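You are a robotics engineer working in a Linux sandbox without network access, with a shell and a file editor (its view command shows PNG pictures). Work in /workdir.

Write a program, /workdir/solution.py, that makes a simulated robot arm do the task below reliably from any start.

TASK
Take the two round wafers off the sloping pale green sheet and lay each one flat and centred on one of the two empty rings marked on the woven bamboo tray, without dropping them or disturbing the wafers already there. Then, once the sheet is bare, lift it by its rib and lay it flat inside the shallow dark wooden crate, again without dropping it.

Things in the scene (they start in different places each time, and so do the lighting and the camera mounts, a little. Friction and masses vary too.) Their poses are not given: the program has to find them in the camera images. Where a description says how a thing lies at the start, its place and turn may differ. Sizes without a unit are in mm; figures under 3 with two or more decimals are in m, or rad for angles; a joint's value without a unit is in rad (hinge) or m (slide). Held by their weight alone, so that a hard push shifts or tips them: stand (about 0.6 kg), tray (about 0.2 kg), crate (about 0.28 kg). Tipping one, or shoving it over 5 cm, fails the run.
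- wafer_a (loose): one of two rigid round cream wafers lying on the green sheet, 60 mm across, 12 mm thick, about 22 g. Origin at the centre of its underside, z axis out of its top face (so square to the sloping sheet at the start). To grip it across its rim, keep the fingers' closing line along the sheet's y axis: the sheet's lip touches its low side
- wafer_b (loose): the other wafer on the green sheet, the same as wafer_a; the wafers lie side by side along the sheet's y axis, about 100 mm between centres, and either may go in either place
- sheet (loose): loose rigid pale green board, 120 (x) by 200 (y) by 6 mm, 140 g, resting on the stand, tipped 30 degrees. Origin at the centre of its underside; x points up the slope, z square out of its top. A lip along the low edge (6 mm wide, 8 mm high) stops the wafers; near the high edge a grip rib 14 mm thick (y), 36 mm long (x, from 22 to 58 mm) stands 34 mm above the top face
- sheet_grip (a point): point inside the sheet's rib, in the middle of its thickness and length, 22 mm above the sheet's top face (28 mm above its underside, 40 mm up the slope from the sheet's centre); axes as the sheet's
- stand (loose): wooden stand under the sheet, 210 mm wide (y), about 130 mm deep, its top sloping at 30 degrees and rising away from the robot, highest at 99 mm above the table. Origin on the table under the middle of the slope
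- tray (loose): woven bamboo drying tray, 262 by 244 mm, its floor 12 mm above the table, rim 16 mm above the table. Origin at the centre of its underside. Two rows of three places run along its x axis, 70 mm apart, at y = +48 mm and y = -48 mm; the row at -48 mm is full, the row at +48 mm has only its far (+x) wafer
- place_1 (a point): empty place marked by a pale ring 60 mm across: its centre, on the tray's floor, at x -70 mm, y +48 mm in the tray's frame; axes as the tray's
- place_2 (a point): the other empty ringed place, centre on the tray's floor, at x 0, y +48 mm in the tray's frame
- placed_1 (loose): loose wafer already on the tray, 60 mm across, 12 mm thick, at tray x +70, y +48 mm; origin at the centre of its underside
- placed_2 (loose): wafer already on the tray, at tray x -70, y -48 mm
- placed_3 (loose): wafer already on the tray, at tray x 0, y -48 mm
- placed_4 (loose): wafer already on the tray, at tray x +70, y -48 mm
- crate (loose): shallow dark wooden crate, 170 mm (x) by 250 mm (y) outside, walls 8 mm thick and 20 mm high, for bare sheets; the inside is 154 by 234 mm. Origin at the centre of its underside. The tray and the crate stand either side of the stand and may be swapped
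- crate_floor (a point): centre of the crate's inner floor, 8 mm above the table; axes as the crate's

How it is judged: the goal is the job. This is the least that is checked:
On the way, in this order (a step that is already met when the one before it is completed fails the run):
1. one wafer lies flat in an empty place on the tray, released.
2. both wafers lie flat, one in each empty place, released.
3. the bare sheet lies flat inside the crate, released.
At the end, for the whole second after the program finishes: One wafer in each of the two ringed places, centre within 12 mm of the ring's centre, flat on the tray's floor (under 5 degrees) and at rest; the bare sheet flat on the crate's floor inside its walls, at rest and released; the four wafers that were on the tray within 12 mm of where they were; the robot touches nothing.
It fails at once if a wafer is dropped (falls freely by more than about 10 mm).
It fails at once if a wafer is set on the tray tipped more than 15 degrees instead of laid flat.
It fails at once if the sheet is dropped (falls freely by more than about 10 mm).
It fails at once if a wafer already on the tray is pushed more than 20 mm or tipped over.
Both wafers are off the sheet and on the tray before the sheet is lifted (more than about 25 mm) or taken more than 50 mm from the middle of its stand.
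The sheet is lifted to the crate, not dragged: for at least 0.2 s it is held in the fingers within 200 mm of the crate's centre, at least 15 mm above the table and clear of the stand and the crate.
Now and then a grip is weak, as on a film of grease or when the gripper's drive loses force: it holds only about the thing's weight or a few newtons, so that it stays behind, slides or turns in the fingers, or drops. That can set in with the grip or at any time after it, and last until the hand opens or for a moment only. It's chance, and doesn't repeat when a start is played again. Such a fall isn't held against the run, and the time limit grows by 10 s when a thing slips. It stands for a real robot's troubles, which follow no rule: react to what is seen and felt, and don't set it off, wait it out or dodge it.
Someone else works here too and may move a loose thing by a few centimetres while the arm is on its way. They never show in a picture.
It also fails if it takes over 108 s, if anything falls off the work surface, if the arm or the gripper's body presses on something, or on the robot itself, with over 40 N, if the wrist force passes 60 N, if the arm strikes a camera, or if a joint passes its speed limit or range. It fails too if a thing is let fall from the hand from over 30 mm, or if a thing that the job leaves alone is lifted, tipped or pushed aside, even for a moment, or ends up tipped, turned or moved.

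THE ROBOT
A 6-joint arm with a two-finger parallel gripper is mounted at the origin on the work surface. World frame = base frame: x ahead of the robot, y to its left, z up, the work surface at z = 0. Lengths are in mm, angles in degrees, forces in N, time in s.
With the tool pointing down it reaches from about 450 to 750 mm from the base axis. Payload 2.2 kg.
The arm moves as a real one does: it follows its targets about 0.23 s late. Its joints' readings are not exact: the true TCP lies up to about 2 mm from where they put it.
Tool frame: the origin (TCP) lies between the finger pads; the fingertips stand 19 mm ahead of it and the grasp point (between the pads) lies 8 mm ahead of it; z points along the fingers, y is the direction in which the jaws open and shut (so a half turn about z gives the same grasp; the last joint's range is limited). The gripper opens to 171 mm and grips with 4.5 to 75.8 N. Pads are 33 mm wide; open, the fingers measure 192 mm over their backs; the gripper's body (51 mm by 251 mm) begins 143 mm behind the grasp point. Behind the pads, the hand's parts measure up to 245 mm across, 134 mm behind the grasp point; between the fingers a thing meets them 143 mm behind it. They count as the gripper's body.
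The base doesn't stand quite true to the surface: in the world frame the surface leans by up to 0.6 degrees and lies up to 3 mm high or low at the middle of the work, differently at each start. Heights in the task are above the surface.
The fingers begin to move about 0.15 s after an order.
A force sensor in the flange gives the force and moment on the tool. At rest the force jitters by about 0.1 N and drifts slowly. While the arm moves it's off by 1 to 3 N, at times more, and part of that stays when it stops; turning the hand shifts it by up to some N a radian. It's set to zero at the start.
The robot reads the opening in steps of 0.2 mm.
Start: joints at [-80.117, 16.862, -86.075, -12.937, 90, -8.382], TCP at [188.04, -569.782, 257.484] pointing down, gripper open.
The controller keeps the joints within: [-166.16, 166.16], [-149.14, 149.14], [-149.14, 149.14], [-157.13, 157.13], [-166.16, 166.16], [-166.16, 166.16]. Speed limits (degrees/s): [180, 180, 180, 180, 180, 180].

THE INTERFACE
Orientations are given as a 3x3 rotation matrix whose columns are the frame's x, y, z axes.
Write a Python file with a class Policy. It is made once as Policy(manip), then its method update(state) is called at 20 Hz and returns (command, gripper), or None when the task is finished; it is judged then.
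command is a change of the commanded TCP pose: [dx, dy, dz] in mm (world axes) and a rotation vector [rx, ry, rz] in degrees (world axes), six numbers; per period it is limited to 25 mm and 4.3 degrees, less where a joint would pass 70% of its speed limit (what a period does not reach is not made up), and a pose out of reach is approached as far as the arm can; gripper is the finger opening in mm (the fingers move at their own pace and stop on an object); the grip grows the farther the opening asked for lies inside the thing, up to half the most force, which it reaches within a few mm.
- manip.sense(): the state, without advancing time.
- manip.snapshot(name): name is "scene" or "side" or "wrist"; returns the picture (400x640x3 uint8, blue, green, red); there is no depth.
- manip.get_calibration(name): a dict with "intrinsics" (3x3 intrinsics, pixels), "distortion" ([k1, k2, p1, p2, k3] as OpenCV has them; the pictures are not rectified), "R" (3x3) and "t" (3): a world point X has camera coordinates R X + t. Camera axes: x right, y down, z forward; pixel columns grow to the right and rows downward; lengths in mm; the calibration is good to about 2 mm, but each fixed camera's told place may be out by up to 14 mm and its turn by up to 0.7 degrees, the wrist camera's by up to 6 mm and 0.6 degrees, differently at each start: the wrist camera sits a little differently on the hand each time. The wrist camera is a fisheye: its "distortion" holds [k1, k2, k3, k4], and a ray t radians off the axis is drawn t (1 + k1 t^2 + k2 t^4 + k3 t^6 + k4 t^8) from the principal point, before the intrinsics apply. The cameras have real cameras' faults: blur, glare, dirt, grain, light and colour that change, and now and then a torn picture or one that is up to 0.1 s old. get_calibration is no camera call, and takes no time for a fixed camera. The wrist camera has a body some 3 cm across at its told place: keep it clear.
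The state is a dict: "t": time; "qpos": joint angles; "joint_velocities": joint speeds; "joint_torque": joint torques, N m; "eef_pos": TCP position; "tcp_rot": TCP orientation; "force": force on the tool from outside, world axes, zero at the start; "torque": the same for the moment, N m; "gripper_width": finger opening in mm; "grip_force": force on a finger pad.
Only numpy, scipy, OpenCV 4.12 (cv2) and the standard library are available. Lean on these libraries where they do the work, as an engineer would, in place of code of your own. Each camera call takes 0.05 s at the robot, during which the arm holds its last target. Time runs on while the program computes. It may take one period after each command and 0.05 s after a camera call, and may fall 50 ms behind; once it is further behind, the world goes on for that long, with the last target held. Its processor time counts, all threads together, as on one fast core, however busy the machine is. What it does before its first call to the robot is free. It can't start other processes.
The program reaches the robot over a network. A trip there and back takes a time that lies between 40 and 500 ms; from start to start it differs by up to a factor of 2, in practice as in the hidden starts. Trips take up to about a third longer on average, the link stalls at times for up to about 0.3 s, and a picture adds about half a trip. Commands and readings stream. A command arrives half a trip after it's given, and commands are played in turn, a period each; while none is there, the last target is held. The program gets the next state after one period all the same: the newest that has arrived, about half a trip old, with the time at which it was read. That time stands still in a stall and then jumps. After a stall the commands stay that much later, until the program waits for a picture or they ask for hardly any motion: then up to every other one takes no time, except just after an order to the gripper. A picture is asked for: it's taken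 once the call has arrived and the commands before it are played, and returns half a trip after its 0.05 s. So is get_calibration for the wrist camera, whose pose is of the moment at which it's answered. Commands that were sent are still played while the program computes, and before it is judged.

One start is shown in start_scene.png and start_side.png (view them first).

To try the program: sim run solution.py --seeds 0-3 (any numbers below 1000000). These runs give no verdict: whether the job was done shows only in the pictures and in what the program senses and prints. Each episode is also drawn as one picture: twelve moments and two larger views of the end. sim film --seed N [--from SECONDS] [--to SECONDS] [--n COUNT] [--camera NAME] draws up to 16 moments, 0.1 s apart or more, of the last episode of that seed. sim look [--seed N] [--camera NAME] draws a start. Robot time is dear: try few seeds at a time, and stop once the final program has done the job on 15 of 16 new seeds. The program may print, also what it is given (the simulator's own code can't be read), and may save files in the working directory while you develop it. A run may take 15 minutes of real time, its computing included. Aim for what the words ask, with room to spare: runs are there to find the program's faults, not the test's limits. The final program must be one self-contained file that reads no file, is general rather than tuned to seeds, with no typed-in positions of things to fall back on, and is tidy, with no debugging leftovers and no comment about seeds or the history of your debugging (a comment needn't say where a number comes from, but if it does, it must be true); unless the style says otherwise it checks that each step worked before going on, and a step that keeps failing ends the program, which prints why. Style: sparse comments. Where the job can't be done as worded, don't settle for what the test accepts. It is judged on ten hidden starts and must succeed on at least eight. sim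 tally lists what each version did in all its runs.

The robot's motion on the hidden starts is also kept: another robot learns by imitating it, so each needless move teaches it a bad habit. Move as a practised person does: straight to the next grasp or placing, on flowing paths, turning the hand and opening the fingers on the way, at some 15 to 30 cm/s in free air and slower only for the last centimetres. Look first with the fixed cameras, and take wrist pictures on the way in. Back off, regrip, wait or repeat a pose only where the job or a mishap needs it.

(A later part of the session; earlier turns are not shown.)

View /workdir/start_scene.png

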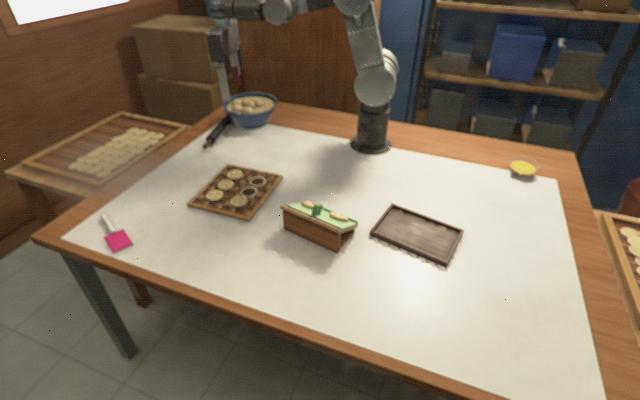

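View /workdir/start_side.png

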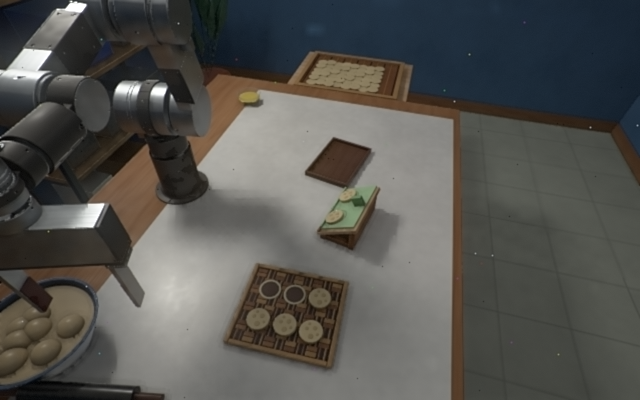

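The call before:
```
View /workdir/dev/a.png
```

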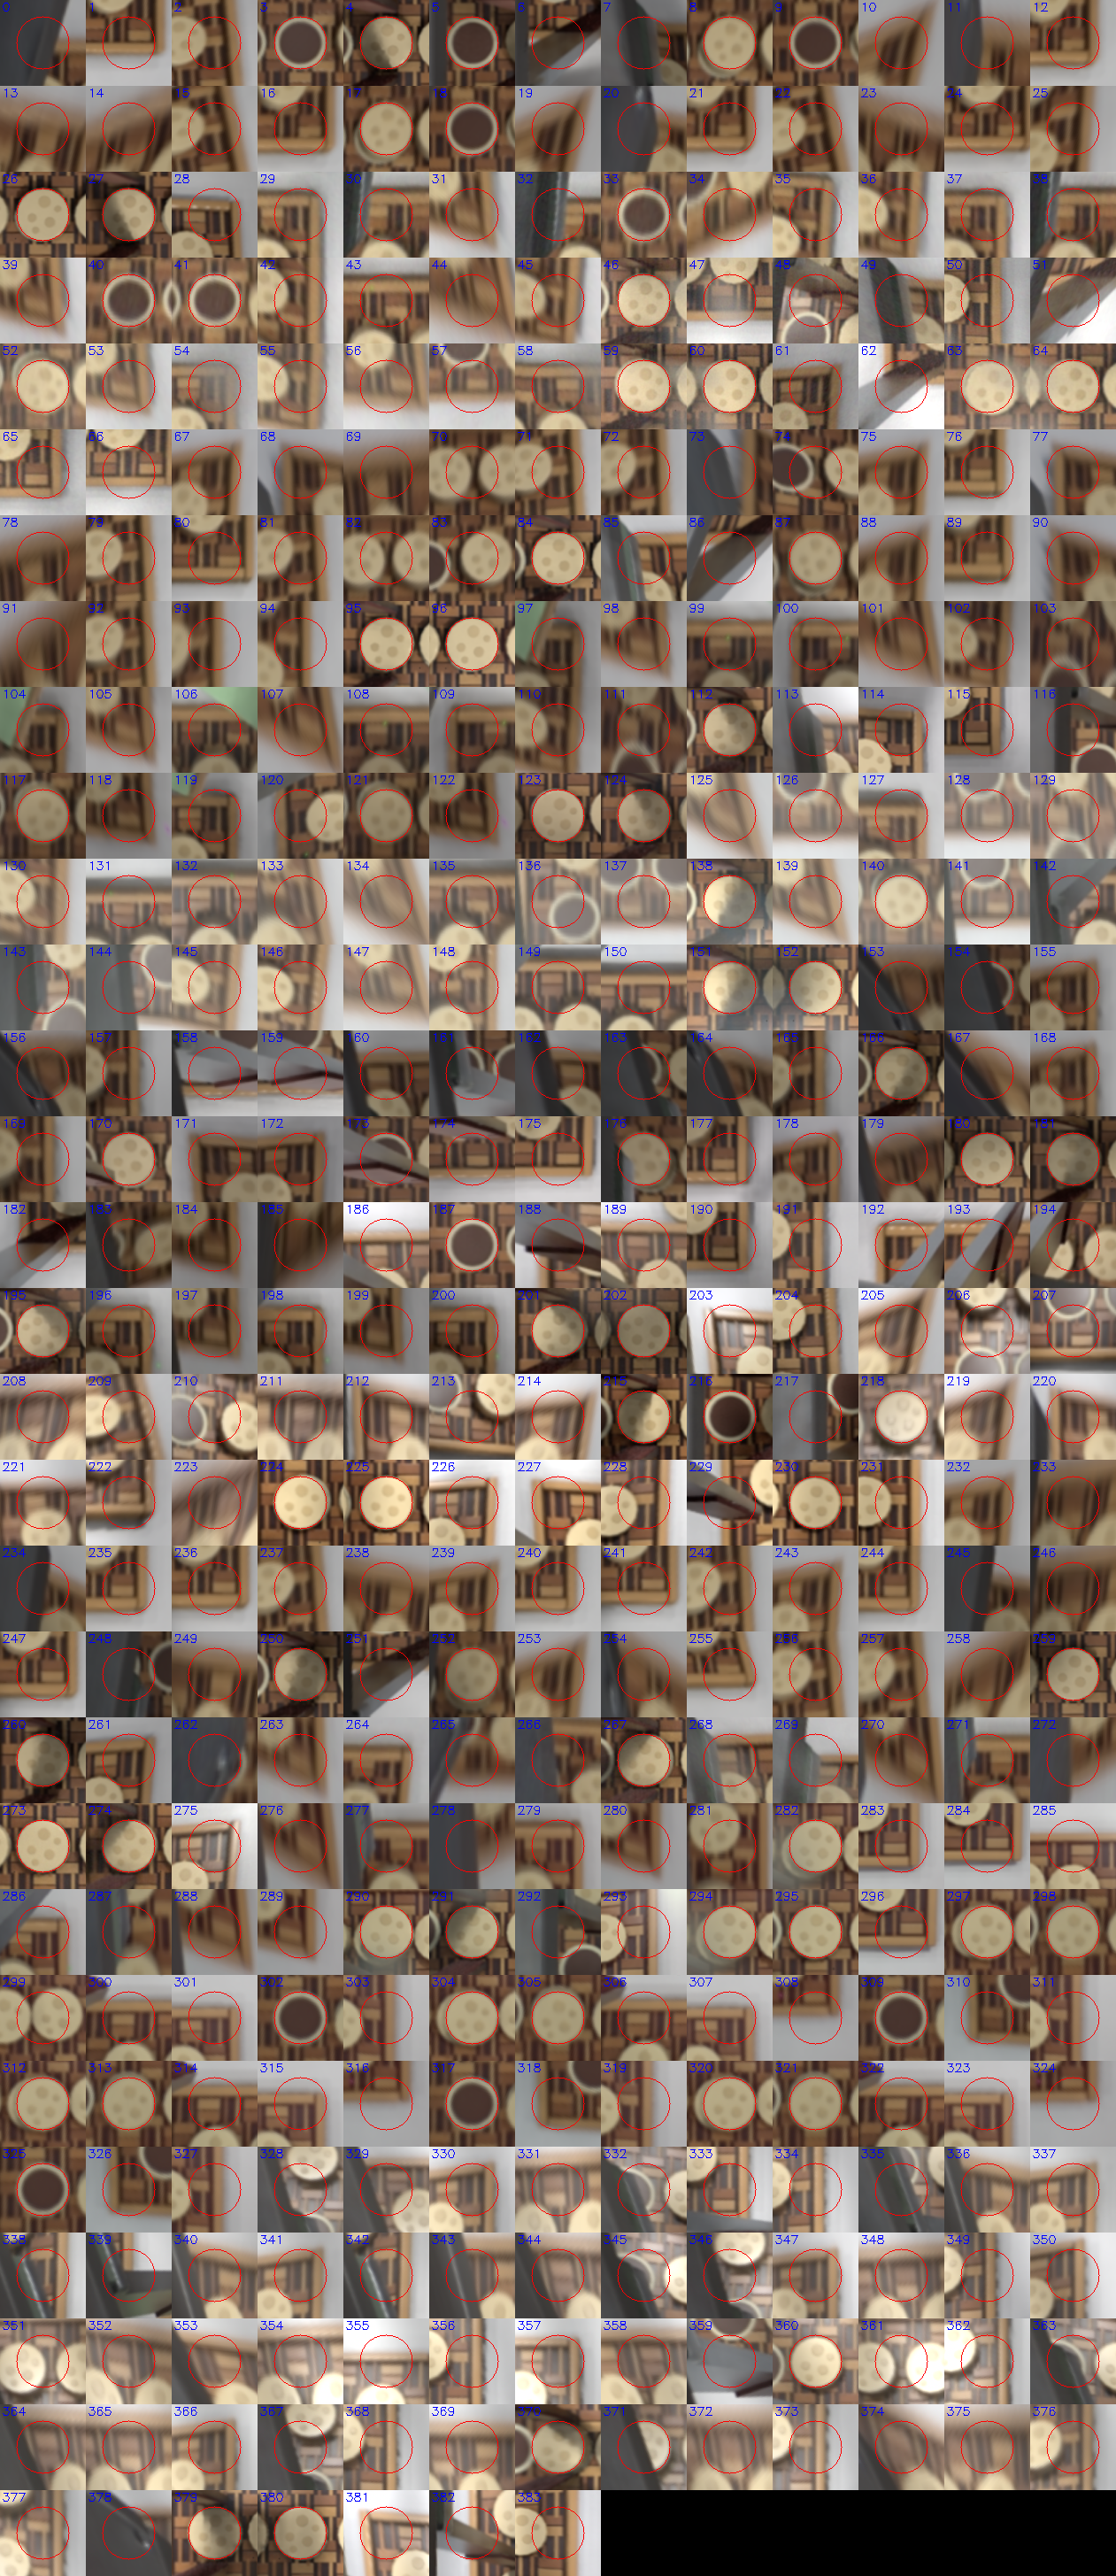

